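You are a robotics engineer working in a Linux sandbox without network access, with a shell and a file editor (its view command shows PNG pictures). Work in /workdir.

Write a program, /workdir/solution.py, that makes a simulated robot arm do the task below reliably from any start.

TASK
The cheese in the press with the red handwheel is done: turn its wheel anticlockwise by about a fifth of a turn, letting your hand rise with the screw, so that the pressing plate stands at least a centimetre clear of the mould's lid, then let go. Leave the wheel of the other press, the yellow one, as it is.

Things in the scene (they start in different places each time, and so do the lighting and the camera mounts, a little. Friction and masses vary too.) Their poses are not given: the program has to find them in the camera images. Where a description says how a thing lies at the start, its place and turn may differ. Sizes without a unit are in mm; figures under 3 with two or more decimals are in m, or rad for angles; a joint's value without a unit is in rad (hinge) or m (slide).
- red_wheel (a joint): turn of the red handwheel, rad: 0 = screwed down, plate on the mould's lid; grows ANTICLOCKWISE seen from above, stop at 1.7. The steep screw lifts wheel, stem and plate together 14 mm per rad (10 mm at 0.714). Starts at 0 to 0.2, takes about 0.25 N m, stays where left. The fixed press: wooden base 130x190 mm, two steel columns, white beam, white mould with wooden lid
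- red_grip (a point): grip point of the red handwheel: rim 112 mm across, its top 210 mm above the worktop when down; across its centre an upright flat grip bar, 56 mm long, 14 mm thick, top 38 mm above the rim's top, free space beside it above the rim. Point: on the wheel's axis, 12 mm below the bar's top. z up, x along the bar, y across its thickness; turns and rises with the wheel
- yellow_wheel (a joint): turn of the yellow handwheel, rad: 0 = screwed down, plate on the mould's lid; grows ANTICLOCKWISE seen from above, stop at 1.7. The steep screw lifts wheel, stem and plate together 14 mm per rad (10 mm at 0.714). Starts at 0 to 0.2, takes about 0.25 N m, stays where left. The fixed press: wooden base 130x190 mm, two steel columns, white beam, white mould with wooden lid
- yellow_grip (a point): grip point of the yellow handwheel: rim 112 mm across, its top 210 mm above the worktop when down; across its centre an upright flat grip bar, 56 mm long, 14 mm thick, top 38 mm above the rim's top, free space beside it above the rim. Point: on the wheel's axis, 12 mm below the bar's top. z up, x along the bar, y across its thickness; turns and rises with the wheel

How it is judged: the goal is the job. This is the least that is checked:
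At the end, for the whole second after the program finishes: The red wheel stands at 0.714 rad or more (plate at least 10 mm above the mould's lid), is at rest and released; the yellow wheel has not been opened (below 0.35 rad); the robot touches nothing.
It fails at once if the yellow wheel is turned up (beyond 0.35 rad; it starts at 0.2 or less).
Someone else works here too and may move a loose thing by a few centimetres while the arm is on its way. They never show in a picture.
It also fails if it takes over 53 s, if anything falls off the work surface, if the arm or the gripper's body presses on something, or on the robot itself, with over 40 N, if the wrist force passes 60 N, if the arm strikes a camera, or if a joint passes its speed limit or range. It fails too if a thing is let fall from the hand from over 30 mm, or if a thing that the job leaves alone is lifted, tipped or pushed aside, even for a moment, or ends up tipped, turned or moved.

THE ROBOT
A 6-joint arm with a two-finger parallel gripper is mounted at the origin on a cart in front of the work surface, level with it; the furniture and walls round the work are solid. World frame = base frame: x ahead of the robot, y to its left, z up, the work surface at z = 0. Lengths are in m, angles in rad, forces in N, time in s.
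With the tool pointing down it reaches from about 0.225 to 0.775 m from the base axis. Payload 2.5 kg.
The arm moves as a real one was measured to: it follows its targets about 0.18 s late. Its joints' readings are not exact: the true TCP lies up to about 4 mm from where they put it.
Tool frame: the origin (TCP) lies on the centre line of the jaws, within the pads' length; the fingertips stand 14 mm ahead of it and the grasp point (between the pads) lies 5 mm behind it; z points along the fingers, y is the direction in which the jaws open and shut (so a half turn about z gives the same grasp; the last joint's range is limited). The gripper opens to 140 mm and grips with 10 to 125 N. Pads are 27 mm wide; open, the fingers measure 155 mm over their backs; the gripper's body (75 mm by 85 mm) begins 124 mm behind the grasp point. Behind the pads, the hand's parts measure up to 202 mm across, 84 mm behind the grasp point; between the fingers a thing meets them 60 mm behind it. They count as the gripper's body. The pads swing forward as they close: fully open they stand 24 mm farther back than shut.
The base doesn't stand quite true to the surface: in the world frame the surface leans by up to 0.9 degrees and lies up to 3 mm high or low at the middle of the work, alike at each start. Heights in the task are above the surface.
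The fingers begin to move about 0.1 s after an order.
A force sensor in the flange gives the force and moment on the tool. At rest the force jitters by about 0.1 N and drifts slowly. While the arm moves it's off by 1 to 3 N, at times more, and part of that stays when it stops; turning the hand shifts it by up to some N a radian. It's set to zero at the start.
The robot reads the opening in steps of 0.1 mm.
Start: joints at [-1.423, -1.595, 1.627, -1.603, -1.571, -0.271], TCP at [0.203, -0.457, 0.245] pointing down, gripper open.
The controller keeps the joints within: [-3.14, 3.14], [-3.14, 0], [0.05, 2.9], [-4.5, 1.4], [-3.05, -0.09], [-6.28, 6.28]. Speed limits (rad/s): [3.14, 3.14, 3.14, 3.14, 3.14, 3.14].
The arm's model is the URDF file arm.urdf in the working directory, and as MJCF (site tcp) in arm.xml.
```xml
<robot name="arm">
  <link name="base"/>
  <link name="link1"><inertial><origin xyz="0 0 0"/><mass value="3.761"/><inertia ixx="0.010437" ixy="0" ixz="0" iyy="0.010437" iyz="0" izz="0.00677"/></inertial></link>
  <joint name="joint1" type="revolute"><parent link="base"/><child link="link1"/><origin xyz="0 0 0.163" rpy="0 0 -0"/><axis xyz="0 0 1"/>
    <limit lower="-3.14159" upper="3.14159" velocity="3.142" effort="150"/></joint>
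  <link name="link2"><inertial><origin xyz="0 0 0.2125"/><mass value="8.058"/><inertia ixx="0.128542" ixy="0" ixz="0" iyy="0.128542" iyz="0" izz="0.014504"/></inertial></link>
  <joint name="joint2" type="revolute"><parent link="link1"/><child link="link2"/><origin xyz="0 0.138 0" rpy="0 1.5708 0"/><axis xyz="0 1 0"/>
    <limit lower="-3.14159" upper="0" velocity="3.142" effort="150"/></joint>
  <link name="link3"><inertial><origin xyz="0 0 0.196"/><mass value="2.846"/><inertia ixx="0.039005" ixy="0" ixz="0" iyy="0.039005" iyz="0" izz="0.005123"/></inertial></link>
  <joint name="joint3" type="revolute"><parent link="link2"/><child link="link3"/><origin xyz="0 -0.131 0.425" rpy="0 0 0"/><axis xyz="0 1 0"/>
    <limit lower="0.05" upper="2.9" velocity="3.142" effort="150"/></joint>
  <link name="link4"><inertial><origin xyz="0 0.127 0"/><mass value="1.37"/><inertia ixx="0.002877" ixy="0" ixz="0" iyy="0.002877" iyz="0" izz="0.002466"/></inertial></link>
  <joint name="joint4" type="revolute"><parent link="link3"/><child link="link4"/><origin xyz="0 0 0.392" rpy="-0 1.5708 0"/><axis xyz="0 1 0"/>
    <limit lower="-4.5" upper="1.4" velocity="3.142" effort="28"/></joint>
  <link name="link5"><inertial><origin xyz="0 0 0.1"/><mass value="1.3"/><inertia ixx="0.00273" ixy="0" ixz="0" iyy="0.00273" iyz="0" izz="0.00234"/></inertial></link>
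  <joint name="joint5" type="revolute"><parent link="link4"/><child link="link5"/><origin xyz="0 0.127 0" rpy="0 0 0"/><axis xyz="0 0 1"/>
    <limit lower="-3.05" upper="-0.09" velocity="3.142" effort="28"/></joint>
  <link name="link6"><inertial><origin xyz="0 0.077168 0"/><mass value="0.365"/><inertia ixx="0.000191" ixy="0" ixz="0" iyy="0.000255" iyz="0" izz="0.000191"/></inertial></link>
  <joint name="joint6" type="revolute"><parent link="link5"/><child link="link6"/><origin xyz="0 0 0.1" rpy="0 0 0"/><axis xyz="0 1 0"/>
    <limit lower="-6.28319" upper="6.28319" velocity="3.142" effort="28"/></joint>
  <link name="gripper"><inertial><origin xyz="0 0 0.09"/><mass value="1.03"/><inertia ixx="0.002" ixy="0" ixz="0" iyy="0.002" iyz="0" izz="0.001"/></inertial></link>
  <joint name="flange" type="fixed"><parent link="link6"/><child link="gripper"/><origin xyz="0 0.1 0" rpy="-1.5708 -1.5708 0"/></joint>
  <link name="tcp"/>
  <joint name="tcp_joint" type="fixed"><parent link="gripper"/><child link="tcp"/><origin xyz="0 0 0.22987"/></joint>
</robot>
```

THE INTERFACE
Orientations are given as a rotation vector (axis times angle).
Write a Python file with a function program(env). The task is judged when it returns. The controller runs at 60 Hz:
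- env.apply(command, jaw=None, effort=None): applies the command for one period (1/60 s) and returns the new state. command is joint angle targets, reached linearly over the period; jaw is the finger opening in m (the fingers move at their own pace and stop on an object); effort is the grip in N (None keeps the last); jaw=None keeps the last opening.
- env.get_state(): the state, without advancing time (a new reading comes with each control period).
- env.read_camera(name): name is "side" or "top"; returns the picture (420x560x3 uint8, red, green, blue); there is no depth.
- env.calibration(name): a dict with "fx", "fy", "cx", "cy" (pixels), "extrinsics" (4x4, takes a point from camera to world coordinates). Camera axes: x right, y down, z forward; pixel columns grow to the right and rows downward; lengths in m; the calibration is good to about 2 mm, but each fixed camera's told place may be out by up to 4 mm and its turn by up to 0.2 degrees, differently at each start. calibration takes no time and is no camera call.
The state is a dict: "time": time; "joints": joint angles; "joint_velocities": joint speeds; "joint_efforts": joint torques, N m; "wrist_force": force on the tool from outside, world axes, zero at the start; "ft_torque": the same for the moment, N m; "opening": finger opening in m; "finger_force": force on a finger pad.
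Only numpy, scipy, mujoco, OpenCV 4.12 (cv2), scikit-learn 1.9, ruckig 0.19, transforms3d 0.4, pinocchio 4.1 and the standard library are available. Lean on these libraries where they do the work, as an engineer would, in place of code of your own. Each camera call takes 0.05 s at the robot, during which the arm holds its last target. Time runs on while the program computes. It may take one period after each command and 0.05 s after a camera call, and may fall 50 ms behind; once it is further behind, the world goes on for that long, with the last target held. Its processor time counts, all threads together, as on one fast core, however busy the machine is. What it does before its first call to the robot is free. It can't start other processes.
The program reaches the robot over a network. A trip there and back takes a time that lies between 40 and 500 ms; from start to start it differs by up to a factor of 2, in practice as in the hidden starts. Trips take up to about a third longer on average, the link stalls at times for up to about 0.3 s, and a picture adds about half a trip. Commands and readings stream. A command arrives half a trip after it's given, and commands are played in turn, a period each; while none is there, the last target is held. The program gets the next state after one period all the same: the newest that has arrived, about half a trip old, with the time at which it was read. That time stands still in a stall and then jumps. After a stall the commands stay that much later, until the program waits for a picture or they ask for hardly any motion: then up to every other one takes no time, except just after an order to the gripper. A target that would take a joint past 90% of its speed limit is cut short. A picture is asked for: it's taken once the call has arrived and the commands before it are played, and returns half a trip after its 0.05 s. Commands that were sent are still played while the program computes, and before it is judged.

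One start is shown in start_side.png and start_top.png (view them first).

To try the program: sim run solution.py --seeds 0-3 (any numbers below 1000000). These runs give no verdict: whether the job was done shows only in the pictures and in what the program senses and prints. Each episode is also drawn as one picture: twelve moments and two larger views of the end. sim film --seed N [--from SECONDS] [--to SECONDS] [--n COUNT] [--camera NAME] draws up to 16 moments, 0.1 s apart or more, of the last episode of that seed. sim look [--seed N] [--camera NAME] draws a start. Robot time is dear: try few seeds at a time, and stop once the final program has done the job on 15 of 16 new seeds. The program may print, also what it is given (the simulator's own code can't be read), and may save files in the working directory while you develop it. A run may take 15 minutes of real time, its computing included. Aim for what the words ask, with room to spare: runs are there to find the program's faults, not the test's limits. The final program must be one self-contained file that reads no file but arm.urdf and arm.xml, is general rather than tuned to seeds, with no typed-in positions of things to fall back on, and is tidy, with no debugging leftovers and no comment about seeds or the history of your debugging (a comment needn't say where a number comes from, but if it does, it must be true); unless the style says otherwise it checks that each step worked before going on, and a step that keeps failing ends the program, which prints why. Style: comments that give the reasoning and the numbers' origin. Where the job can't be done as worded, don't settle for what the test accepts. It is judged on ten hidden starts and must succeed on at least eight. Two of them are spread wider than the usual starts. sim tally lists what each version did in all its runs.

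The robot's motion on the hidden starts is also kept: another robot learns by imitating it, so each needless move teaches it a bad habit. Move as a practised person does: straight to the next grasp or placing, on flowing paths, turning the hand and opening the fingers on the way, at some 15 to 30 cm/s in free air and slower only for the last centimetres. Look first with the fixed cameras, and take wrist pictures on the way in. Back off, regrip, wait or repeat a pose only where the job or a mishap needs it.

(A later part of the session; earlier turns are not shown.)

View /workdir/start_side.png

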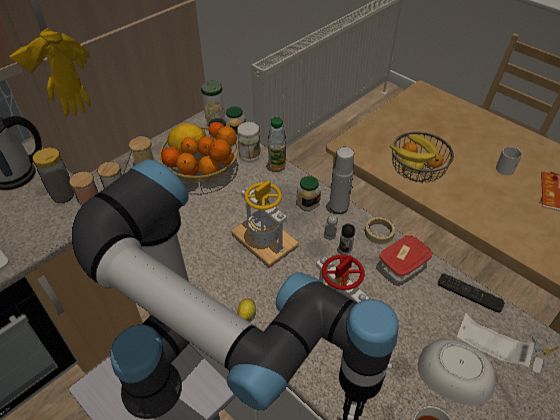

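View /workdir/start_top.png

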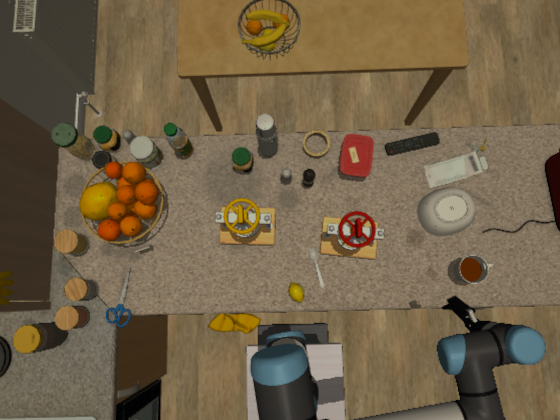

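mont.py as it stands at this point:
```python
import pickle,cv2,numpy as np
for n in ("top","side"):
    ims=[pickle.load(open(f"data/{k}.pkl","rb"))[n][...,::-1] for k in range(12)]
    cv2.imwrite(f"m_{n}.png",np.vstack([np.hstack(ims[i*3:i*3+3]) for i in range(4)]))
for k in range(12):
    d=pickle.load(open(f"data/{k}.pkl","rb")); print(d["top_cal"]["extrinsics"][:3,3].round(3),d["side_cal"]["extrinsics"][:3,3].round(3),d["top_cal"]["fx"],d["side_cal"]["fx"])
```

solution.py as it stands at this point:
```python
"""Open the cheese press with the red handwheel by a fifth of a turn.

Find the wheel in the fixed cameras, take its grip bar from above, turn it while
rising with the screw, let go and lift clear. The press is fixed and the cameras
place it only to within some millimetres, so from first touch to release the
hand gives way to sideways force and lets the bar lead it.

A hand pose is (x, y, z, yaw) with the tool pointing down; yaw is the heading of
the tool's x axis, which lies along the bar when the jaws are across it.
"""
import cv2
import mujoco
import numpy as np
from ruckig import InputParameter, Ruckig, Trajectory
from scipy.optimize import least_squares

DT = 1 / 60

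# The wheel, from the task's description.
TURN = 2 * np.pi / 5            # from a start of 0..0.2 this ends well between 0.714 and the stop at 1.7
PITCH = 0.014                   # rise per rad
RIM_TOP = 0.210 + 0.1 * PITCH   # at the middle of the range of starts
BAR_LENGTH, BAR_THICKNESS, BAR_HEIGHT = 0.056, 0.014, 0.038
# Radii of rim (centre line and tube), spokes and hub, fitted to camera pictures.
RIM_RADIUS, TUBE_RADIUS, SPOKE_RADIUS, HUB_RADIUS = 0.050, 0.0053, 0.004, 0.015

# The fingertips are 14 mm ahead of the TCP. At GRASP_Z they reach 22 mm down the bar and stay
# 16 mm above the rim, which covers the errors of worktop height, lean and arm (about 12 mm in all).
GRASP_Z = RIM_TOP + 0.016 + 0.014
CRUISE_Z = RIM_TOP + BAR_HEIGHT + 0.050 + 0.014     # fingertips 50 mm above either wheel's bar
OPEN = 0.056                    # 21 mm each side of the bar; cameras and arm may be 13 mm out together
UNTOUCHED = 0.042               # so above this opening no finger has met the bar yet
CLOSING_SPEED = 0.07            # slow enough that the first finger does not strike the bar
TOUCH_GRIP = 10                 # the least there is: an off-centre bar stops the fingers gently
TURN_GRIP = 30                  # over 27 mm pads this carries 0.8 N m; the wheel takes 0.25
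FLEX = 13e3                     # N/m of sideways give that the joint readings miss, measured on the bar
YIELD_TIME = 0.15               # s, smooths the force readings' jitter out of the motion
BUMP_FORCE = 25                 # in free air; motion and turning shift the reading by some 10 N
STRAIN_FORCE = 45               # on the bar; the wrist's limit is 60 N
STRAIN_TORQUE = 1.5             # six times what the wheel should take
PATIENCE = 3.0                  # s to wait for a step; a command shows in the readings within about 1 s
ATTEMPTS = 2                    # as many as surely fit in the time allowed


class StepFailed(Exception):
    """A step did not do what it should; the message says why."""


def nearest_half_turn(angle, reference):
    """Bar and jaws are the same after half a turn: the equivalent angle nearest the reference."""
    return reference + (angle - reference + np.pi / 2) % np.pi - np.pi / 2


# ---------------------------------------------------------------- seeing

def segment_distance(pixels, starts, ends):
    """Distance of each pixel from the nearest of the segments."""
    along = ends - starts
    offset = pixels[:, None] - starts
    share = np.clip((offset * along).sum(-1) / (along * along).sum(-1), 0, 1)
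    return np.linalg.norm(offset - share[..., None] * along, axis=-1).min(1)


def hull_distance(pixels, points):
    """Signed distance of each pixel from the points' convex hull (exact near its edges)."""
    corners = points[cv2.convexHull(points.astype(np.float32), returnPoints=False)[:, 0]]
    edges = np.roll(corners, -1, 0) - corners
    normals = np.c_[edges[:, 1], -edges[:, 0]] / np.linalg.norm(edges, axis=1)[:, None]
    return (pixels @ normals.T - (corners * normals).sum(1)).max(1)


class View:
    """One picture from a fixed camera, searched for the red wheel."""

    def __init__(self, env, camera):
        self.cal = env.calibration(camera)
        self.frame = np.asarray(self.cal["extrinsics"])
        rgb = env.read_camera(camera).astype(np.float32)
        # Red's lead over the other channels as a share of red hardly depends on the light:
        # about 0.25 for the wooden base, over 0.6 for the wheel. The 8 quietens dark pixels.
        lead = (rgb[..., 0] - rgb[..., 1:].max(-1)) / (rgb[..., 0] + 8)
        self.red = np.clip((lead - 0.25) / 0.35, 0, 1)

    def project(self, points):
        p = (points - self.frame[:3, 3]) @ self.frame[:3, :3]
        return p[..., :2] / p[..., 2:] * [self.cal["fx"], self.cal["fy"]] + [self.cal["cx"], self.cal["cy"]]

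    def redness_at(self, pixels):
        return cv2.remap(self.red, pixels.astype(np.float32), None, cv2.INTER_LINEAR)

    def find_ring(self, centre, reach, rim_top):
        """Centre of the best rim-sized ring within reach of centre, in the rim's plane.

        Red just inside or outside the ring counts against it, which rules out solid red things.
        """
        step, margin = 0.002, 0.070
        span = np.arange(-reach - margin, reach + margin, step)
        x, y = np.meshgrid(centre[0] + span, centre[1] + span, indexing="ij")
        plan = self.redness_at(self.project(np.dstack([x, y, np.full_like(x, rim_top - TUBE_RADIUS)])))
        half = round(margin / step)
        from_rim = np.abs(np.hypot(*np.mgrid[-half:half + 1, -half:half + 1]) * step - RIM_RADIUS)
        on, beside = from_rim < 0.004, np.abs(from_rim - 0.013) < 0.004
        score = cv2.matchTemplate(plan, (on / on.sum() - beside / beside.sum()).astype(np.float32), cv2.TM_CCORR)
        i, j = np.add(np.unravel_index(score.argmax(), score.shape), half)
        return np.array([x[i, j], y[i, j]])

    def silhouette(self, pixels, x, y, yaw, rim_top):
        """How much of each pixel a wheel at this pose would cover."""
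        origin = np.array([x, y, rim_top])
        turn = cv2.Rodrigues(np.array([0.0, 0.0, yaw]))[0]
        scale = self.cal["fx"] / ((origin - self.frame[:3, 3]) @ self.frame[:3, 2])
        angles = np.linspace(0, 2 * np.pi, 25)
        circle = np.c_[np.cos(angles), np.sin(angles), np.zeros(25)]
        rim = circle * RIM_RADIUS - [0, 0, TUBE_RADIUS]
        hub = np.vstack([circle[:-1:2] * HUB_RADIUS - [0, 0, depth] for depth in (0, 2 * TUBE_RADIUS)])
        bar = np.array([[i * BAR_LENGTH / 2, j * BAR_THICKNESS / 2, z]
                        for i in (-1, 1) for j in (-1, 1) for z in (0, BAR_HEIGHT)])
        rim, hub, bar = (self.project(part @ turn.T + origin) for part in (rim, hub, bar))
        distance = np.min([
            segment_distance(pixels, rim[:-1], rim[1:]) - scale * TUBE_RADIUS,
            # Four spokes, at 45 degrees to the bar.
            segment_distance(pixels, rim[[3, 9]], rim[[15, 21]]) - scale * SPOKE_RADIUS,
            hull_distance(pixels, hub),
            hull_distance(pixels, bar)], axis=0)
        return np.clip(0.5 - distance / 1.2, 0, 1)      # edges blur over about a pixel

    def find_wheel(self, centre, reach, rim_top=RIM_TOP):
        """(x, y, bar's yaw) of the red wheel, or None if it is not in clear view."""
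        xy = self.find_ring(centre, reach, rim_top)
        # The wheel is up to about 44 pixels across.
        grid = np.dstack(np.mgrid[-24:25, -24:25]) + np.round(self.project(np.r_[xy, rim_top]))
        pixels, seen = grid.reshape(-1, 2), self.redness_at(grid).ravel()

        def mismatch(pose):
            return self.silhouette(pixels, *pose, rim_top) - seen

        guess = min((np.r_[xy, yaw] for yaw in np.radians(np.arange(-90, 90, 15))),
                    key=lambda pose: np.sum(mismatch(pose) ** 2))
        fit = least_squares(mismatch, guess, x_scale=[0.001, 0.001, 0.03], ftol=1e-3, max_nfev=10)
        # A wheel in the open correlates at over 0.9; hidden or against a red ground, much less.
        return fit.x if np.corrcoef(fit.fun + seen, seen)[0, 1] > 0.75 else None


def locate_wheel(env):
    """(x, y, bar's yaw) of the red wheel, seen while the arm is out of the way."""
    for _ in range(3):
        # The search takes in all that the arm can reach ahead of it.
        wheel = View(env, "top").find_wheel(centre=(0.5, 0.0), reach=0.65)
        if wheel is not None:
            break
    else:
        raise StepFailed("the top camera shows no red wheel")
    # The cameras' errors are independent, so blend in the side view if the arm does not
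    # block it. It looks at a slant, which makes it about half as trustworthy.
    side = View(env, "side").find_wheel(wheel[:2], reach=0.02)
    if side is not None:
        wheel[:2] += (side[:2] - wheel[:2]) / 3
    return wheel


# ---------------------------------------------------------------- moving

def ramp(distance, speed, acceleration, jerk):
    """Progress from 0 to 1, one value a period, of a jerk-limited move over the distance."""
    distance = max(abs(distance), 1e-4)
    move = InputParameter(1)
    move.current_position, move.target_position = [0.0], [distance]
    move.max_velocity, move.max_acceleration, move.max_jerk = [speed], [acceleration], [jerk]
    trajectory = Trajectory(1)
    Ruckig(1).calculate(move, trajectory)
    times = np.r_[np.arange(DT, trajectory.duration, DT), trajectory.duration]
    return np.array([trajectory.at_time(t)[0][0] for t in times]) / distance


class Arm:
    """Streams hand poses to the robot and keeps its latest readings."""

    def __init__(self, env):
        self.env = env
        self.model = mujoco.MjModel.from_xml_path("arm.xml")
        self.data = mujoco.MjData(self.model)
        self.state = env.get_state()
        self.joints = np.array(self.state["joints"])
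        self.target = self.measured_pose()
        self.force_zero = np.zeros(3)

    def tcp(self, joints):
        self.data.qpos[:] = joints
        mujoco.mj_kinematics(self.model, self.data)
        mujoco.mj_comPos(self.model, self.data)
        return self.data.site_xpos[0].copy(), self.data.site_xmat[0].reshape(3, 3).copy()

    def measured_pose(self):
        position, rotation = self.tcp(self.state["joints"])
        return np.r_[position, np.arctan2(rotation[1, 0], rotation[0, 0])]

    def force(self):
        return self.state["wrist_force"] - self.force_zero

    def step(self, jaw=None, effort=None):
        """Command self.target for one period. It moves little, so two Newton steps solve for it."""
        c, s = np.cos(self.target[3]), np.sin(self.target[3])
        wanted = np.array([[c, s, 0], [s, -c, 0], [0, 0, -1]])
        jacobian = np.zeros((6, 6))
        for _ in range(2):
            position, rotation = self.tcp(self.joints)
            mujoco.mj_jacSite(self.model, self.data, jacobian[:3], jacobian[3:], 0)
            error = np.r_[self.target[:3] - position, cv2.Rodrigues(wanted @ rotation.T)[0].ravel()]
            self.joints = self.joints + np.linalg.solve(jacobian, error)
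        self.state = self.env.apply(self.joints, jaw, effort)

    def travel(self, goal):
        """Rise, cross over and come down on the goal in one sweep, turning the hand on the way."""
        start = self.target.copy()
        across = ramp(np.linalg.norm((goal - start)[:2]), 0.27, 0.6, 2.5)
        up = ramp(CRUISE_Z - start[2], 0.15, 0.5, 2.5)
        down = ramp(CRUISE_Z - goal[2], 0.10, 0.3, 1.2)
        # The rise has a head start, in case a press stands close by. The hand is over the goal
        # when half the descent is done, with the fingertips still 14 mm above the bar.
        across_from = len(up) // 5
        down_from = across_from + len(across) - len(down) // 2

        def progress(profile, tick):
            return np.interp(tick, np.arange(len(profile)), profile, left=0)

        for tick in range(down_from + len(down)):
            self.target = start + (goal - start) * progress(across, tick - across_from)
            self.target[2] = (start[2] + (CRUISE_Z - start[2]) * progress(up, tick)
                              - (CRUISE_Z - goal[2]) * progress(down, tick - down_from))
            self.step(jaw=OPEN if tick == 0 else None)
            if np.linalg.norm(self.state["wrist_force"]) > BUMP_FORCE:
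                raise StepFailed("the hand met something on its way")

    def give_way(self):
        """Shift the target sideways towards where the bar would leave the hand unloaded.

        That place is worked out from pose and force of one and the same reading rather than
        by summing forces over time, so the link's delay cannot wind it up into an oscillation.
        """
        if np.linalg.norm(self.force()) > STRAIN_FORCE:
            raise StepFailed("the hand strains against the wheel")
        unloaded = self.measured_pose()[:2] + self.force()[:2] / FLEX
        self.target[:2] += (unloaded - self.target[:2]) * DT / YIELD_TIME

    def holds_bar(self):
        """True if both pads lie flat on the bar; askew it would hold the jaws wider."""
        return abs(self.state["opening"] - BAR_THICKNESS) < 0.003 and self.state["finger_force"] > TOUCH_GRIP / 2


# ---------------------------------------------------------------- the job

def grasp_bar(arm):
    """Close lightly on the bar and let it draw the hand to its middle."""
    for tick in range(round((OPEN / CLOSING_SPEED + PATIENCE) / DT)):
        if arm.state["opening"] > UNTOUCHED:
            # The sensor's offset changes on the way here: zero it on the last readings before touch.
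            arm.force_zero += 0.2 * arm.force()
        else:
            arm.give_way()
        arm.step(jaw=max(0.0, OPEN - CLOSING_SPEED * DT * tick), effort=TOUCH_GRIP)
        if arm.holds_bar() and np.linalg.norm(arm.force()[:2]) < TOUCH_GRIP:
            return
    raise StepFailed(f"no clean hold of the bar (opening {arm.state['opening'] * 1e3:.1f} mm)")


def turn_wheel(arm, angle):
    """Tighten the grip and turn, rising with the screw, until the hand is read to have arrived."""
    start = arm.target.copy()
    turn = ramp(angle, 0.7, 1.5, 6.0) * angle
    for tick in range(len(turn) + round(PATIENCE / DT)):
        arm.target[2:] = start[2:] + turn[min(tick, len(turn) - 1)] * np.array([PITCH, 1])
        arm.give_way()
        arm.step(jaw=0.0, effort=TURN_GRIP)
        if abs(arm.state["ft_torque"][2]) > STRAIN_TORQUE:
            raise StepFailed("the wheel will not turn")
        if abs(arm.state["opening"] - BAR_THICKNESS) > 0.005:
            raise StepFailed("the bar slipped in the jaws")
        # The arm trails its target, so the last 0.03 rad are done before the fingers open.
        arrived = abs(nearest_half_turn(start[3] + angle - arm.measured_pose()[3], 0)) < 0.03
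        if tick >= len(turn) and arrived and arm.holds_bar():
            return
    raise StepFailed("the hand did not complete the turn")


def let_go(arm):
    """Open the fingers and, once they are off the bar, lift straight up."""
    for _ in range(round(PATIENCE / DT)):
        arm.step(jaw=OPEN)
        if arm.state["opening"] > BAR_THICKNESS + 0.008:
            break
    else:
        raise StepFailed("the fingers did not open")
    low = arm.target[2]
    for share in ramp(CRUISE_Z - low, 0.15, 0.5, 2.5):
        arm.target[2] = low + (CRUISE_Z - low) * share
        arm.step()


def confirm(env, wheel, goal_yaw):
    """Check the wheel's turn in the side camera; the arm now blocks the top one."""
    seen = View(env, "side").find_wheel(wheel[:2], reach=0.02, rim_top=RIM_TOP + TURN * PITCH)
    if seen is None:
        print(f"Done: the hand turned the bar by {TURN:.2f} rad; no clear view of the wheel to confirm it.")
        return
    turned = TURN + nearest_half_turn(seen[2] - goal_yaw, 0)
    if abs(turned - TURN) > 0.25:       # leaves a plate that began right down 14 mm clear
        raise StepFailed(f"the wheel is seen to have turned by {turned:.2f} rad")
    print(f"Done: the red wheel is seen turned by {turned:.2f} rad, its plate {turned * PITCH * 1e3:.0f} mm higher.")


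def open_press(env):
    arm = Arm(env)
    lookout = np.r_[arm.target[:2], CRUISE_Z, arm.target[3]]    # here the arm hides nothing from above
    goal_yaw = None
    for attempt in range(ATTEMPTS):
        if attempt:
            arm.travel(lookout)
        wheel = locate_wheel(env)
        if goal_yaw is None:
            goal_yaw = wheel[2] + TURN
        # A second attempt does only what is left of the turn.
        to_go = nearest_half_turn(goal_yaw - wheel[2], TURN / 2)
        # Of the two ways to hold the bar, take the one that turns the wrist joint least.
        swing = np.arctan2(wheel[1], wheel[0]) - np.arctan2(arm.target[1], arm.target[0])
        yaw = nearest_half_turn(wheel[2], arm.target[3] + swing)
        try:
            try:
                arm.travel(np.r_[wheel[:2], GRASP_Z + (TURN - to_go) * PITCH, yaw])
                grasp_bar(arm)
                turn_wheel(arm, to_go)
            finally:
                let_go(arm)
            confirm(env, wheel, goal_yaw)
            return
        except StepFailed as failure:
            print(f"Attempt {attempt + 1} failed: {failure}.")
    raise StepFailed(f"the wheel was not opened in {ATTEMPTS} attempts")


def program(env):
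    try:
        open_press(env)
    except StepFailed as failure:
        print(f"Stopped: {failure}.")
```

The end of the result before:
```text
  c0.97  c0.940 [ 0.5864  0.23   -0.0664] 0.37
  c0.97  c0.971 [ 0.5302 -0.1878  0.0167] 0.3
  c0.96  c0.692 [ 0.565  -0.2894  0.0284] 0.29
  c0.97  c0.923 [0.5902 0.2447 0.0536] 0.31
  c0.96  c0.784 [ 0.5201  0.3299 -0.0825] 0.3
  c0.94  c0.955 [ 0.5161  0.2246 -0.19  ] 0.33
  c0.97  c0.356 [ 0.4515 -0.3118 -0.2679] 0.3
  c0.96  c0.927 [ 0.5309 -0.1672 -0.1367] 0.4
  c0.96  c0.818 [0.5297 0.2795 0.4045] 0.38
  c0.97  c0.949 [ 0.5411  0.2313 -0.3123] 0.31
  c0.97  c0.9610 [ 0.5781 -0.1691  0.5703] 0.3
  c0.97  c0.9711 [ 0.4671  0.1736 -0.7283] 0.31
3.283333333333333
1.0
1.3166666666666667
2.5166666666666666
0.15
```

```bash
cd /workdir; cat > tail.txt <<'E'

_prog=program
import pickle
ERR=np.array(ERRVAL)
_loc=locate_wheel
def locate_wheel(env):
    w=_loc(env)+ERR;print("wheel",w.round(4));return w
LOG=[]
_step=Arm.step
def step(self,jaw=None,effort=None):
    _step(self,jaw,effort);s=self.state
    LOG.append(np.r_[s["time"],self.target,self.measured_pose(),self.force(),s["ft_torque"][2],s["opening"],s["finger_force"]])
Arm.step=step
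def wrap(n):
    f=globals()[n]
    def g(arm,*a):
        i=len(LOG);t=arm.target.copy()
        try: f(arm,*a)
        finally:
            L=np.array(LOG[i:]);print(n,"t %.2f-%.2f"%(L[0,0],L[-1,0]),"shift",((arm.target-t)[:2]*1e3).round(1),"Fmax",np.abs(L[:,9:12]).max(0).round(1),"Fend",L[-1,9:12].round(1),"Mz %.2f"%np.abs(L[:,12]).max(),"open %.1f %.1f"%(L[:,13].min()*1e3,L[:,13].max()*1e3))
    globals()[n]=g
for n in("grasp_bar","turn_wheel","let_go"):wrap(n)
def program(env):
    _prog(env);pickle.dump(np.array(LOG),open("log.pkl","wb"))
E
mk(){ { cat solution.py; sed "s/ERRVAL/$1/" tail.txt; } > dev.py; }; mk "[0,0,0]"; sim run dev.py --seeds 5-6; sim run dev.py --seeds 11-11
```

```text
seed 5: ran (10.43 s, 0.29 s of it while the program computed)
  peaks (forces smoothed over 0.04 s; joint_speed as a share of its limit): {'wrist_N': 3.28, 'joint_speed': 0.22}
  printed:
    wheel [ 0.4515 -0.3118 -0.268 ]
    grasp_bar t 3.63-4.62 shift [-0.  0.] Fmax [1.3 3.7 4.4] Fend [0.8 3.7 4.4] Mz 0.09 open 13.5 56.0
    turn_wheel t 4.62-7.27 shift [0.1 0.5] Fmax [1.5 3.2 2.7] Fend [ 0.7 -2.1  2.4] Mz 0.20 open 12.3 13.5
    let_go t 7.28-8.53 shift [0. 0.] Fmax [1.7 3.  4.5] Fend [ 0.9 -1.8 -0.7] Mz 0.19 open 12.3 56.0
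    Done: the red wheel is seen turned by 1.26 rad, its plate 18 mm higher.
seed 6: ran (11.72 s, 0.34 s of it while the program computed)
  peaks (forces smoothed over 0.04 s; joint_speed as a share of its limit): {'wrist_N': 10.7, 'joint_speed': 0.24}
  printed:
    wheel [ 0.5161  0.2246 -0.1901]
    grasp_bar t 5.04-6.08 shift [-0.1 -0.4] Fmax [ 3.6 11.4  4.5] Fend [-3.3 -8.9  4.3] Mz 0.28 open 13.5 56.0
    turn_wheel t 6.09-8.79 shift [-1.6  1.4] Fmax [ 5.4  8.1 13.8] Fend [-4.4  0.1  4.1] Mz 0.50 open 12.2 13.5
    let_go t 8.81-10.03 shift [0. 0.] Fmax [4.8 4.4 4.2] Fend [-0.9 -3.6 -0.5] Mz 0.50 open 12.2 56.0
    Done: the red wheel is seen turned by 1.25 rad, its plate 18 mm higher.
seed 5 drawn, picture: /workdir/pics/film_15_5.png
seed 6 drawn, picture: /workdir/pics/film_15_6.png
2 run
seed 11: ran (11.79 s, 0.33 s of it while the program computed)
  peaks (forces smoothed over 0.04 s; joint_speed as a share of its limit): {'wrist_N': 9.0, 'joint_speed': 0.24}
  printed:
    wheel [ 0.4671  0.1736 -0.7287]
    grasp_bar t 4.88-5.92 shift [-0.1 -0.2] Fmax [7.  5.6 9. ] Fend [-7.  -5.6  9. ] Mz 0.08 open 13.7 56.0
    turn_wheel t 5.94-8.71 shift [-0.9 -3.2] Fmax [5.8 5.6 6. ] Fend [ 1.5 -2.9  2.3] Mz 0.32 open 12.3 13.7
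    let_go t 8.72-9.97 shift [0. 0.] Fmax [2.6 2.7 3.1] Fend [1.2 1.6 0.1] Mz 0.28 open 12.3 56.0
    Done: the red wheel is seen turned by 1.28 rad, its plate 18 mm higher.
seed 11 drawn, picture: /workdir/pics/film_16_11.png
1 run
```

View /workdir/pics/film_15_6.png

```bash
cd /workdir; mk(){ { cat solution.py; sed "s/ERRVAL/$1/" tail.txt; } > dev.py; }; mk "[0.008,-0.008,0.06]"; sim run dev.py --seeds 5-6;  python3 - <<'E'
import pickle,numpy as np
L=pickle.load(open("log.pkl","rb"));v=np.linalg.norm(np.diff(L[:,1:4],axis=0),axis=1)*60
for r,s in list(zip(L,v))[::10]:print(" ".join("%7.2f"%x for x in np.r_[r[0],r[1:4]*1e3,r[4],s,r[9:13],r[13]*1e3,r[14]]))
E
```

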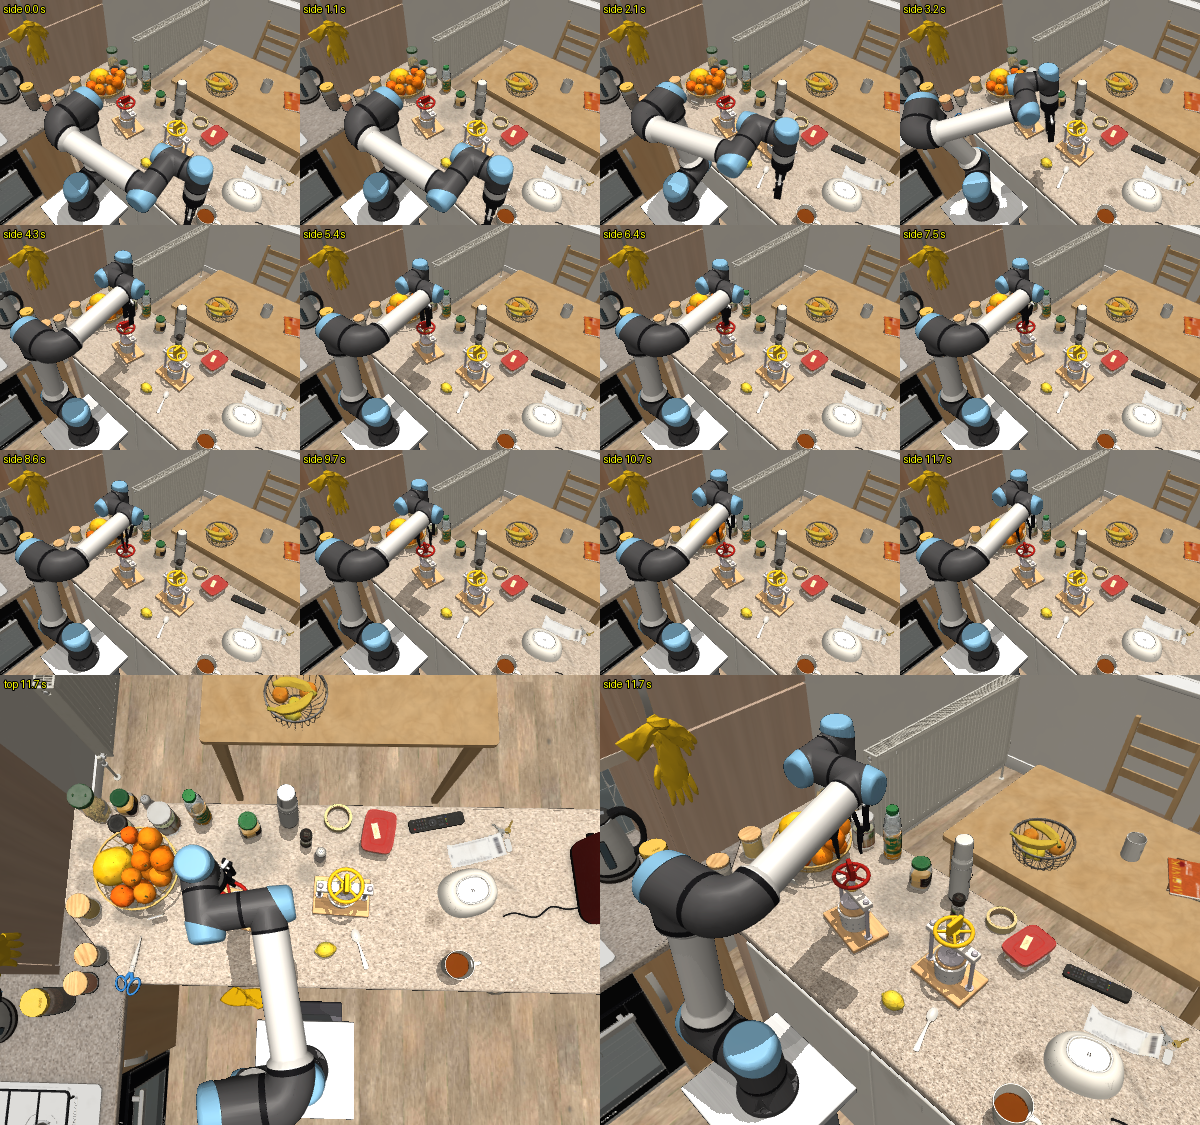

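```text
seed 5: ran (11.2 s, 0.23 s of it while the program computed)
  peaks (forces smoothed over 0.04 s; joint_speed as a share of its limit): {'wrist_N': 28.68, 'joint_speed': 0.22}
  printed:
    wheel [ 0.4595 -0.3198 -0.208 ]
    grasp_bar t 3.58-5.33 shift [1.1 5.7] Fmax [ 2.  20.3 10.1] Fend [0.8 9.7 5.7] Mz 0.14 open 15.0 56.0
    turn_wheel t 5.35-7.97 shift [-3.3 10.3] Fmax [14.4 19.3 18.8] Fend [-11.9  11.8  14. ] Mz 0.53 open 13.2 15.0
    let_go t 7.98-9.26 shift [0. 0.] Fmax [12.3 11.2 13.9] Fend [ 1.1 -2.2 -0.2] Mz 0.44 open 13.2 56.0
    Done: the red wheel is seen turned by 1.22 rad, its plate 17 mm higher.
seed 6: ran (12.23 s, 0.34 s of it while the program computed)
  peaks (forces smoothed over 0.04 s; joint_speed as a share of its limit): {'wrist_N': 24.55, 'joint_speed': 0.23}
  printed:
    wheel [ 0.5241  0.2166 -0.1301]
    grasp_bar t 5.03-6.56 shift [0.6 4.3] Fmax [ 4.9 19.9  1.8] Fend [1.5 9.9 0.3] Mz 0.33 open 15.0 56.0
    turn_wheel t 6.58-9.20 shift [-5.2 12.1] Fmax [16.9 17.5 18.5] Fend [-15.8   5.3  11.7] Mz 0.86 open 12.9 15.0
    let_go t 9.22-10.47 shift [0. 0.] Fmax [15.1  4.8 11.7] Fend [-0.9 -3.3 -0.7] Mz 0.78 open 12.9 56.0
    Done: the red wheel is seen turned by 1.22 rad, its plate 17 mm higher.
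seed 5 drawn, picture: /workdir/pics/film_18_5.png
seed 6 drawn, picture: /workdir/pics/film_18_6.png
2 run
   0.97  203.34 -456.80  245.20   -1.15    0.00   -0.24    0.03    0.22    0.00  139.94    0.00
   1.13  203.34 -456.80  247.76   -1.15    0.05   -0.17   -0.16   -0.49   -0.00  139.94    0.00
   1.32  205.04 -455.89  261.52   -1.15    0.13   -0.11    0.05   -0.63    0.00  128.04    0.00
   1.44  216.65 -449.68  284.09   -1.10    0.19    0.31   -0.29   -0.47   -0.01   96.87    0.00
   1.62  242.76 -435.72  304.29   -1.01    0.24    0.57   -0.47   -0.77   -0.04   56.30    0.00
   1.81  279.93 -415.84  312.76   -0.87    0.27   -0.69   -0.68   -0.60   -0.01   56.01    0.00
   1.97  319.61 -394.62  313.40   -0.72    0.27   -0.76   -1.25    0.91    0.00   56.01    0.00
   2.14  359.29 -373.40  313.40   -0.58    0.27   -1.19   -0.31    0.27    0.01   56.01    0.00
   2.31  398.70 -352.33  313.38   -0.43    0.26   -1.44   -2.13    0.36    0.02   56.01    0.00
   2.48  432.38 -334.32  311.37   -0.31    0.18   -0.67   -1.80    0.27    0.02   56.01    0.00
   2.62  452.58 -323.52  302.63   -0.23    0.11   -0.56   -1.16    0.08    0.04   56.01    0.00
   2.79  459.12 -320.02  287.56   -0.21    0.10   -0.35   -1.26    0.95    0.06   56.01    0.00
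   2.97  459.47 -319.83  270.90   -0.21    0.10    0.48   -1.67    0.66    0.05   56.01    0.00
   3.14  459.47 -319.83  255.10   -0.21    0.08   -0.82   -2.37    0.71    0.08   56.01    0.00
   3.32  459.47 -319.83  244.65   -0.21    0.04   -1.27   -2.39    0.94    0.09   56.01    0.00
   3.48  459.47 -319.83  241.53   -0.21    0.00   -1.32   -1.85   -0.82    0.05   56.01    0.00
   3.63  459.47 -319.83  241.40   -0.21    0.00   -0.77   -0.47   -0.50    0.09   56.01    0.00
   3.81  459.47 -319.83  241.40   -0.21    0.00   -0.23   -0.39    0.16    0.08   56.01    0.00
   3.97  459.47 -319.83  241.40   -0.21    0.00   -0.17   -0.02    0.71    0.09   56.01    0.00
   4.15  459.47 -319.83  241.40   -0.21    0.00    0.06   -0.43   -0.03    0.09   43.66    0.00
   4.32  459.47 -319.83  241.40   -0.21    0.00   -0.15   -0.16   -0.37    0.09   32.05    0.00
   4.47  459.60 -319.17  241.40   -0.21    0.02    1.34   19.73   10.12   -0.09   21.17    8.90
   4.63  459.99 -317.08  241.40   -0.21    0.01    1.56   19.27    8.89   -0.10   19.11    9.43
   4.81  460.15 -316.32  241.40   -0.21    0.00    1.25   19.33    9.12   -0.10   18.82    9.42
   4.97  460.30 -315.46  241.40   -0.21    0.01    0.78   19.76    9.13   -0.08   15.88    9.49
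   5.14  460.51 -314.47  241.40   -0.21    0.00    1.00   14.60    7.54   -0.12   14.99    9.51
   5.32  460.62 -314.12  241.40   -0.21    0.00    0.82   10.47    6.29   -0.14   14.99    9.50
   5.47  460.67 -314.00  241.45   -0.20    0.00    0.74    5.63    4.05   -0.13   14.99    9.50
   5.62  460.73 -313.87  241.84   -0.18    0.00   -0.63    4.61    8.24   -0.30   13.23   28.60
   5.82  460.76 -313.74  242.80   -0.11    0.01   -0.75    2.71    8.42   -0.30   13.23   28.56
   5.97  460.77 -313.63  244.26   -0.00    0.01   -0.29    4.06    8.42   -0.33   13.23   28.69
   6.15  460.81 -313.34  245.89    0.11    0.01   -1.08    6.09    9.11   -0.33   13.23   29.42
   6.31  460.85 -312.77  247.53    0.23    0.01   -1.20    9.61    9.59   -0.36   13.23   30.61
   6.47  460.91 -311.97  249.16    0.35    0.01   -1.26   13.40   11.19   -0.42   13.23   31.99
   6.64  460.91 -311.00  250.79    0.46    0.01   -2.33   16.00   12.68   -0.43   13.23   33.14
   6.79  460.79 -309.98  252.43    0.58    0.01   -4.22   17.49   13.02   -0.46   13.23   33.94
   6.97  460.56 -308.90  254.06    0.70    0.01   -6.63   19.22   14.23   -0.49   13.23   34.66
   7.15  460.19 -307.84  255.69    0.81    0.01   -9.11   18.66   15.25   -0.48   13.23   35.11
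   7.32  459.73 -306.86  257.23    0.92    0.01  -10.86   18.56   16.17   -0.49   13.23   35.41
   7.48  459.16 -305.89  258.35    1.00    0.01  -11.53   17.92   16.28   -0.53   13.23   35.52
   7.62  458.54 -305.06  258.89    1.04    0.01  -13.68   15.73   15.58   -0.50   13.23   35.55
   7.82  457.82 -304.32  258.99    1.05    0.01  -14.16   14.25   14.58   -0.49   13.23   34.96
   7.98  457.28 -303.83  258.99    1.05    0.00  -12.30   11.22   13.90   -0.44   13.23   33.68
   8.14  457.28 -303.83  258.99    1.05    0.00   -8.97    7.73   12.20   -0.39   13.23   32.02
   8.32  457.28 -303.83  258.99    1.05    0.00   -4.21    0.53   -0.28    0.11   15.58    1.64
   8.47  457.28 -303.83  259.65    1.05    0.02    1.39   -1.72   -0.13    0.16   53.95    0.00
   8.65  457.28 -303.83  268.20    1.05    0.09    1.48   -1.60   -0.26    0.17   56.01    0.00
   8.80  457.28 -303.83  286.85    1.05    0.12    1.57   -1.81   -0.57    0.16   56.01    0.00
   8.98  457.28 -303.83  305.12    1.05    0.08    1.13   -2.28   -1.05    0.18   56.01    0.00
   9.15  457.28 -303.83  312.90    1.05    0.01    1.22   -1.76    0.35    0.15   56.01    0.00
```

```bash
cd /workdir; python3 - <<'E'
s=open("solution.py").read()
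s=s.replace("""PITCH = 0.014 ""","""TURN_TOLERANCE = 0.25           # this far short, a plate that began right down is still 14 mm clear
PITCH = 0.014 """)
s=s.replace("> 0.25:       # leaves a plate that began right down 14 mm clear","> TURN_TOLERANCE:")
s=s.replace("""TURN / 2)
""","""TURN / 2)
        if to_go < TURN_TOLERANCE:
            print(f"Done: the red wheel is seen turned by {TURN - to_go:.2f} rad.")
            return
""")
s=s.replace("shift the reading by some 10 N","can shift the reading by some 10 N")
open("solution.py","w").write(s)
import pickle,numpy as np,solution as S
for k in range(12):
    d=pickle.load(open(f"data/{k}.pkl","rb"))
    class E:
        calibration=lambda s,n:d[n+"_cal"]
        read_camera=lambda s,n:d[n]
    v=S.View(E(),"top");w=v.find_wheel((.5,0),.65);a=np.linspace(0,6.28,30)
    uv=np.round(v.project(np.c_[w[0]+.05*np.cos(a),w[1]+.05*np.sin(a),a*0+.206])).astype(int)
    f=d["top"].astype(float);l=(f[...,0]-f[...,1:].max(-1))/(f[...,0]+8);u,vv=uv.mean(0).astype(int)
    print(round(np.median(l[uv[:,1],uv[:,0]]),2),round(np.percentile(l[vv+20:vv+26,u-15:u+15],80),2),end=" | ")
E
{ cat solution.py; sed "s/ERRVAL/[0.05,0,0]/; s/w=_loc(env)+ERR;/w=_loc(env)+ERR;ERR[:]=0;/" tail.txt; } > dev.py; sim run dev.py --seeds 3-3
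```

```text
0.82 0.25 | 0.82 0.22 | 0.82 0.24 | 0.84 0.24 | 0.84 0.22 | 0.69 0.22 | 0.84 0.13 | 0.86 0.24 | 0.84 0.16 | 0.7 0.25 | 0.85 0.26 | 0.83 0.25 | seed 3: ran (22.17 s, 0.53 s of it while the program computed)
  peaks (forces smoothed over 0.04 s; joint_speed as a share of its limit): {'wrist_N': 17.25, 'joint_speed': 0.22}
  printed:
    wheel [ 0.5802 -0.1878  0.0167]
    grasp_bar t 3.90-7.67 shift [-0.1  0.1] Fmax [1.  0.7 0.5] Fend [-0.1  0.3  0.2] Mz 0.01 open 0.0 56.0
    let_go t 7.68-8.99 shift [0. 0.] Fmax [1.5 0.8 1.9] Fend [ 0.8 -0.2 -0.1] Mz 0.01 open 0.0 56.0
    Attempt 1 failed: no clean hold of the bar (opening 0.0 mm).
    wheel [ 0.5299 -0.188   0.0168]
    grasp_bar t 15.18-16.62 shift [-0.2  3.1] Fmax [ 3.7 18.8  8.7] Fend [-2.2  9.2  4.5] Mz 0.11 open 13.5 56.0
    turn_wheel t 16.63-19.27 shift [-1.   1.7] Fmax [4.7 9.  5.5] Fend [-4.3  0.4  5.5] Mz 0.30 open 12.3 13.5
    let_go t 19.28-20.48 shift [0. 0.] Fmax [3.7 1.7 5.1] Fend [-0.9 -1.2 -0.4] Mz 0.28 open 12.3 56.0
    Done: the red wheel is seen turned by 1.25 rad, its plate 17 mm higher.
seed 3 drawn, picture: /workdir/pics/film_19_3.png
1 run
```

```bash
cd /workdir; sim run solution.py --seeds 100-107 | grep -v drawn
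```

```text
seed 100: ran (12.27 s, 0.35 s of it while the program computed)
  peaks (forces smoothed over 0.04 s; joint_speed as a share of its limit): {'wrist_N': 19.79, 'joint_speed': 0.22}
  printed:
    Done: the red wheel is seen turned by 1.25 rad, its plate 18 mm higher.
seed 101: ran (11.37 s, 0.48 s of it while the program computed)
  peaks (forces smoothed over 0.04 s; joint_speed as a share of its limit): {'wrist_N': 9.47, 'joint_speed': 0.22}
  printed:
    Done: the red wheel is seen turned by 1.24 rad, its plate 17 mm higher.
seed 102: ran (11.32 s, 0.42 s of it while the program computed)
  peaks (forces smoothed over 0.04 s; joint_speed as a share of its limit): {'wrist_N': 9.08, 'joint_speed': 0.28}
  printed:
    Done: the red wheel is seen turned by 1.24 rad, its plate 17 mm higher.
seed 103: ran (11.53 s, 0.34 s of it while the program computed)
  peaks (forces smoothed over 0.04 s; joint_speed as a share of its limit): {'wrist_N': 20.27, 'joint_speed': 0.22}
  printed:
    Done: the red wheel is seen turned by 1.25 rad, its plate 17 mm higher.
seed 104: ran (11.97 s, 0.38 s of it while the program computed)
  peaks (forces smoothed over 0.04 s; joint_speed as a share of its limit): {'wrist_N': 6.73, 'joint_speed': 0.25}
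  printed:
    Done: the red wheel is seen turned by 1.27 rad, its plate 18 mm higher.
seed 105: ran (12.67 s, 0.3 s of it while the program computed)
  peaks (forces smoothed over 0.04 s; joint_speed as a share of its limit): {'wrist_N': 12.93, 'joint_speed': 0.23}
  printed:
    Done: the red wheel is seen turned by 1.25 rad, its plate 18 mm higher.
seed 106: ran (10.68 s, 0.29 s of it while the program computed)
  peaks (forces smoothed over 0.04 s; joint_speed as a share of its limit): {'wrist_N': 13.22, 'joint_speed': 0.22}
  printed:
    Done: the red wheel is seen turned by 1.26 rad, its plate 18 mm higher.
seed 107: ran (11.52 s, 0.37 s of it while the program computed)
  peaks (forces smoothed over 0.04 s; joint_speed as a share of its limit): {'wrist_N': 5.55, 'joint_speed': 0.22}
  printed:
    Done: the red wheel is seen turned by 1.25 rad, its plate 18 mm higher.
8 run
```

```bash
cd /workdir; sim run solution.py --seeds 108-115 | grep -v drawn; sim tally; python3 - <<'E'
import cv2,glob,numpy as np
ims=[]
for s in range(100,116):
    im=cv2.imread(sorted(glob.glob(f"pics/film_*_{s}.png"))[-1]);ims.append(im[700:1060,720:1160])
cv2.imwrite("ends.png",np.vstack([np.hstack(ims[i*4:i*4+4]) for i in range(4)]))
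E
```

View /workdir/ends.png

```text
seed 108: ran (12.07 s, 0.41 s of it while the program computed)
  peaks (forces smoothed over 0.04 s; joint_speed as a share of its limit): {'wrist_N': 9.76, 'joint_speed': 0.23}
  printed:
    Done: the red wheel is seen turned by 1.25 rad, its plate 18 mm higher.
seed 109: ran (11.48 s, 0.34 s of it while the program computed)
  peaks (forces smoothed over 0.04 s; joint_speed as a share of its limit): {'wrist_N': 17.2, 'joint_speed': 0.22}
  printed:
    Done: the red wheel is seen turned by 1.25 rad, its plate 17 mm higher.
seed 110: ran (10.47 s, 0.39 s of it while the program computed)
  peaks (forces smoothed over 0.04 s; joint_speed as a share of its limit): {'wrist_N': 12.13, 'joint_speed': 0.22}
  printed:
    Done: the red wheel is seen turned by 1.25 rad, its plate 18 mm higher.
seed 111: ran (11.92 s, 0.42 s of it while the program computed)
  peaks (forces smoothed over 0.04 s; joint_speed as a share of its limit): {'wrist_N': 7.68, 'joint_speed': 0.28}
  printed:
    Done: the red wheel is seen turned by 1.25 rad, its plate 17 mm higher.
seed 112: ran (12.14 s, 0.29 s of it while the program computed)
  peaks (forces smoothed over 0.04 s; joint_speed as a share of its limit): {'wrist_N': 22.05, 'joint_speed': 0.25}
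  printed:
    Done: the red wheel is seen turned by 1.26 rad, its plate 18 mm higher.
seed 113: ran (12.47 s, 0.37 s of it while the program computed)
  peaks (forces smoothed over 0.04 s; joint_speed as a share of its limit): {'wrist_N': 11.5, 'joint_speed': 0.23}
  printed:
    Done: the red wheel is seen turned by 1.24 rad, its plate 17 mm higher.
seed 114: ran (10.41 s, 0.29 s of it while the program computed)
  peaks (forces smoothed over 0.04 s; joint_speed as a share of its limit): {'wrist_N': 21.63, 'joint_speed': 0.22}
  printed:
    Done: the red wheel is seen turned by 1.25 rad, its plate 18 mm higher.
seed 115: ran (10.07 s, 0.23 s of it while the program computed)
  peaks (forces smoothed over 0.04 s; joint_speed as a share of its limit): {'wrist_N': 13.92, 'joint_speed': 0.25}
  printed:
    numpy/lib/_function_base_impl.py:3065: RuntimeWarning: invalid value encountered in divide
      c /= stddev[:, None]
    numpy/lib/_function_base_impl.py:3066: RuntimeWarning: invalid value encountered in divide
      c /= stddev[None, :]
    Done: the red wheel is seen turned by 1.25 rad, its plate 18 mm higher.
8 run
version 1, grab.py: 1 runs, on seeds 0; peak wrist force 0 N, highest fall 0 mm, largest shift of a thing to be left alone 0 mm
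version 2, grab.py: 11 runs, on seeds 1-11; peak wrist force 0 N, highest fall 0 mm, largest shift of a thing to be left alone 0 mm
version 3, probe.py: 1 runs, on seeds 0; peak wrist force 17 N, highest fall 0 mm, largest shift of a thing to be left alone 0 mm
version 4, dev.py: 3 runs, on seeds 5-6,11; peak wrist force 11 N, highest fall 0 mm, largest shift of a thing to be left alone 0 mm
version 5, dev.py: 2 runs, on seeds 5-6; peak wrist force 29 N, highest fall 0 mm, largest shift of a thing to be left alone 0 mm
version 6, dev.py: 1 runs, on seeds 3; peak wrist force 17 N, highest fall 0 mm, largest shift of a thing to be left alone 0 mm
version 7, solution.py as it stands: 16 runs, on seeds 100-115; peak wrist force 22 N, highest fall 0 mm, largest shift of a thing to be left alone 0 mm
```

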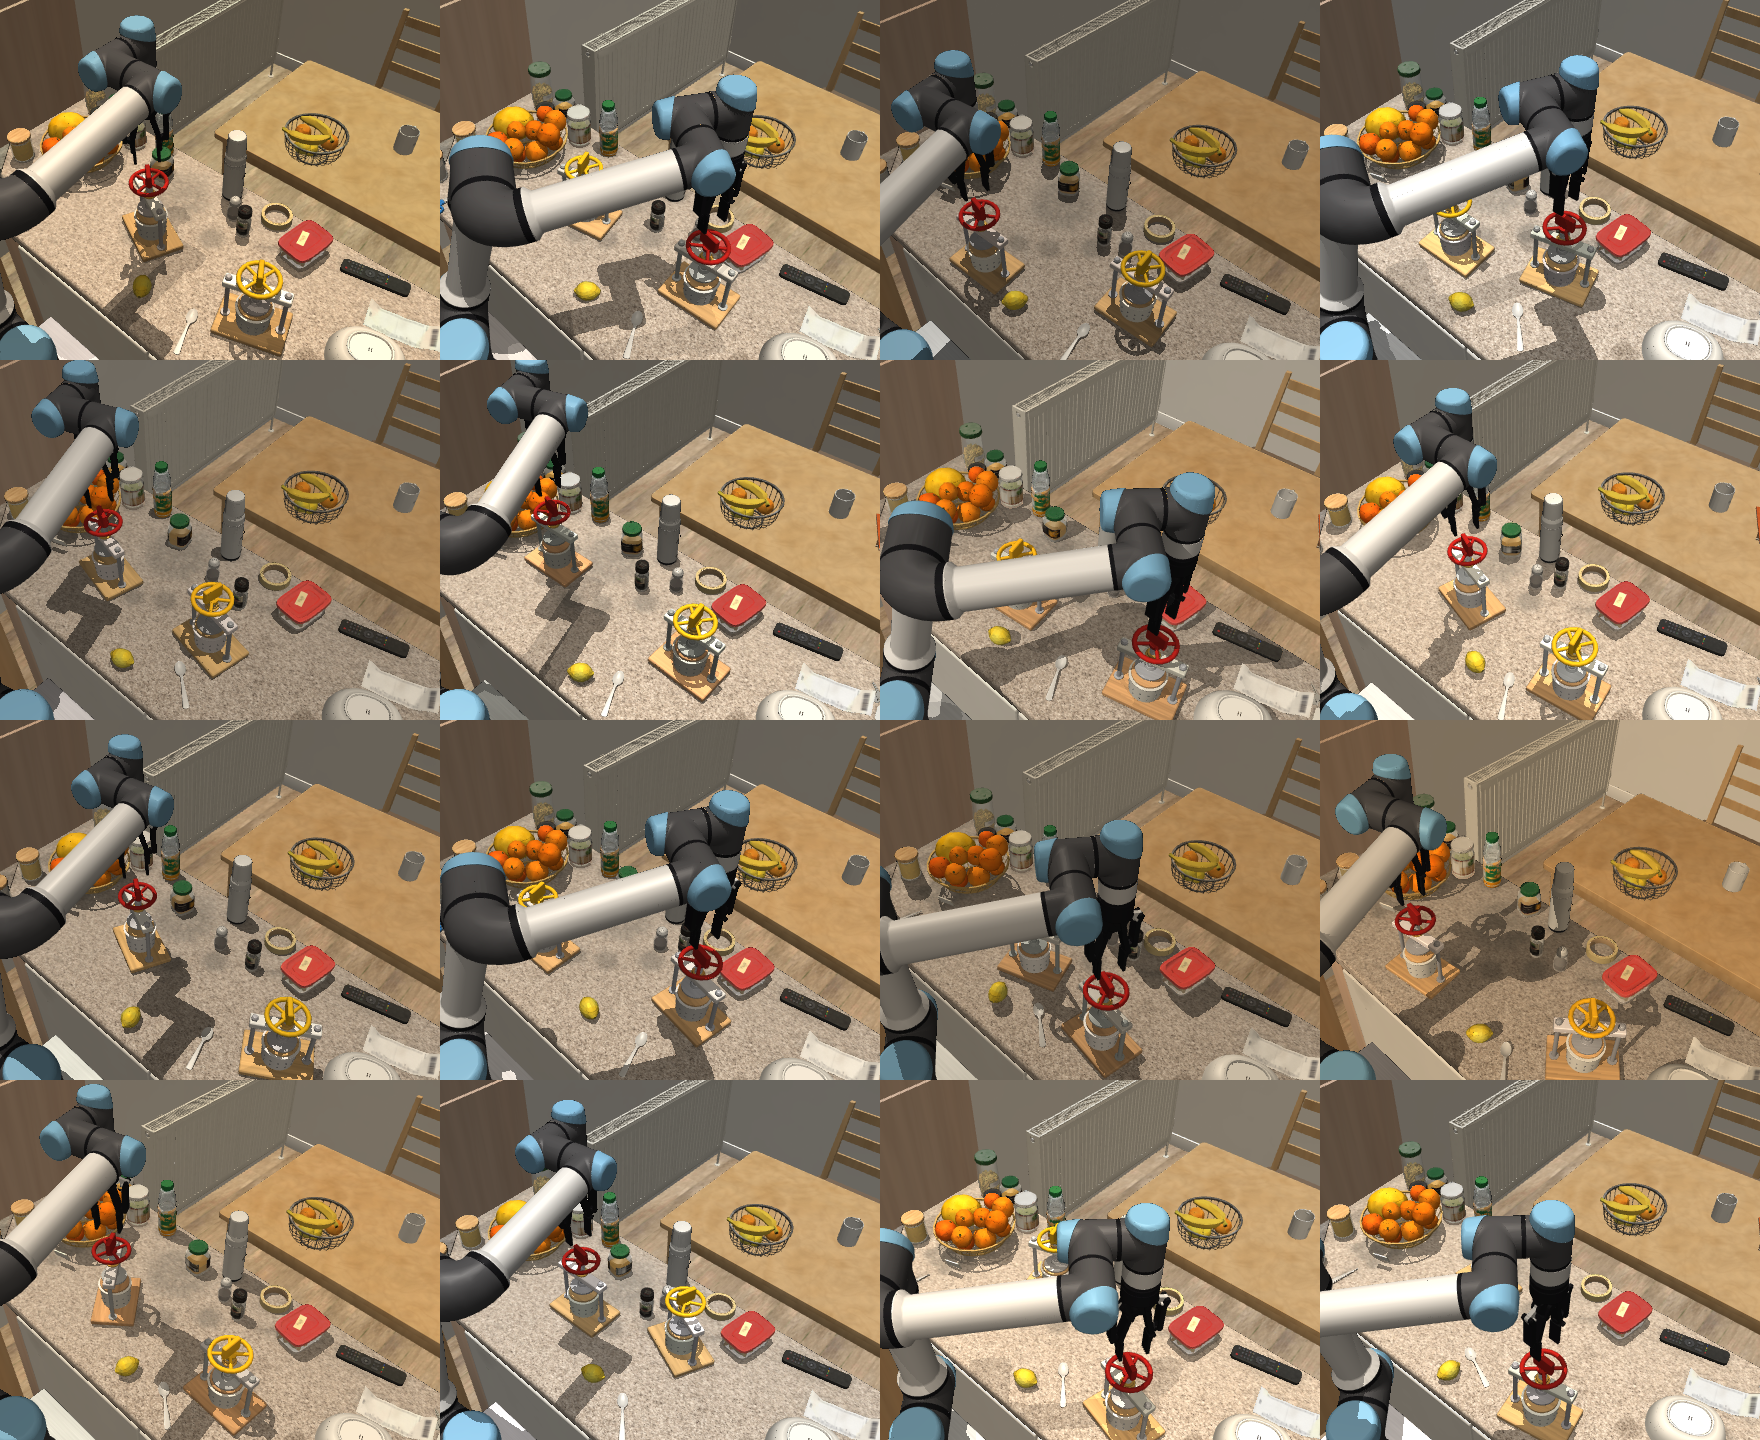

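```bash
cd /workdir; python3 - <<'E'
s=open("solution.py").read()
s=s.replace("""self.redness_at(grid).ravel()
""","""self.redness_at(grid).ravel()
        if not seen.any():
            return None
""")
open("solution.py","w").write(s)
E
sim run solution.py --seeds 115-116 | grep -v drawn; rm -rf data dev.py tail.txt probe.py vis.py off.py grab.py mont.py zoom.py tab.py plot.py log.pkl m_*.png z_*.png fit.png ends.png __pycache__; sim tally | tail -2; ls
```

```text
seed 115: ran (10.07 s, 0.23 s of it while the program computed)
  peaks (forces smoothed over 0.04 s; joint_speed as a share of its limit): {'wrist_N': 13.92, 'joint_speed': 0.25}
  printed:
    Done: the red wheel is seen turned by 1.25 rad, its plate 18 mm higher.
seed 116: ran (12.29 s, 0.27 s of it while the program computed)
  peaks (forces smoothed over 0.04 s; joint_speed as a share of its limit): {'wrist_N': 8.33, 'joint_speed': 0.24}
  printed:
    Done: the red wheel is seen turned by 1.26 rad, its plate 18 mm higher.
2 run
version 7, solution.py: 16 runs, on seeds 100-115; peak wrist force 22 N, highest fall 0 mm, largest shift of a thing to be left alone 0 mm
version 8, solution.py as it stands: 2 runs, on seeds 115-116; peak wrist force 14 N, highest fall 0 mm, largest shift of a thing to be left alone 0 mm
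arm.urdf
arm.xml
pics
solution.py
start_side.png
start_top.png
```

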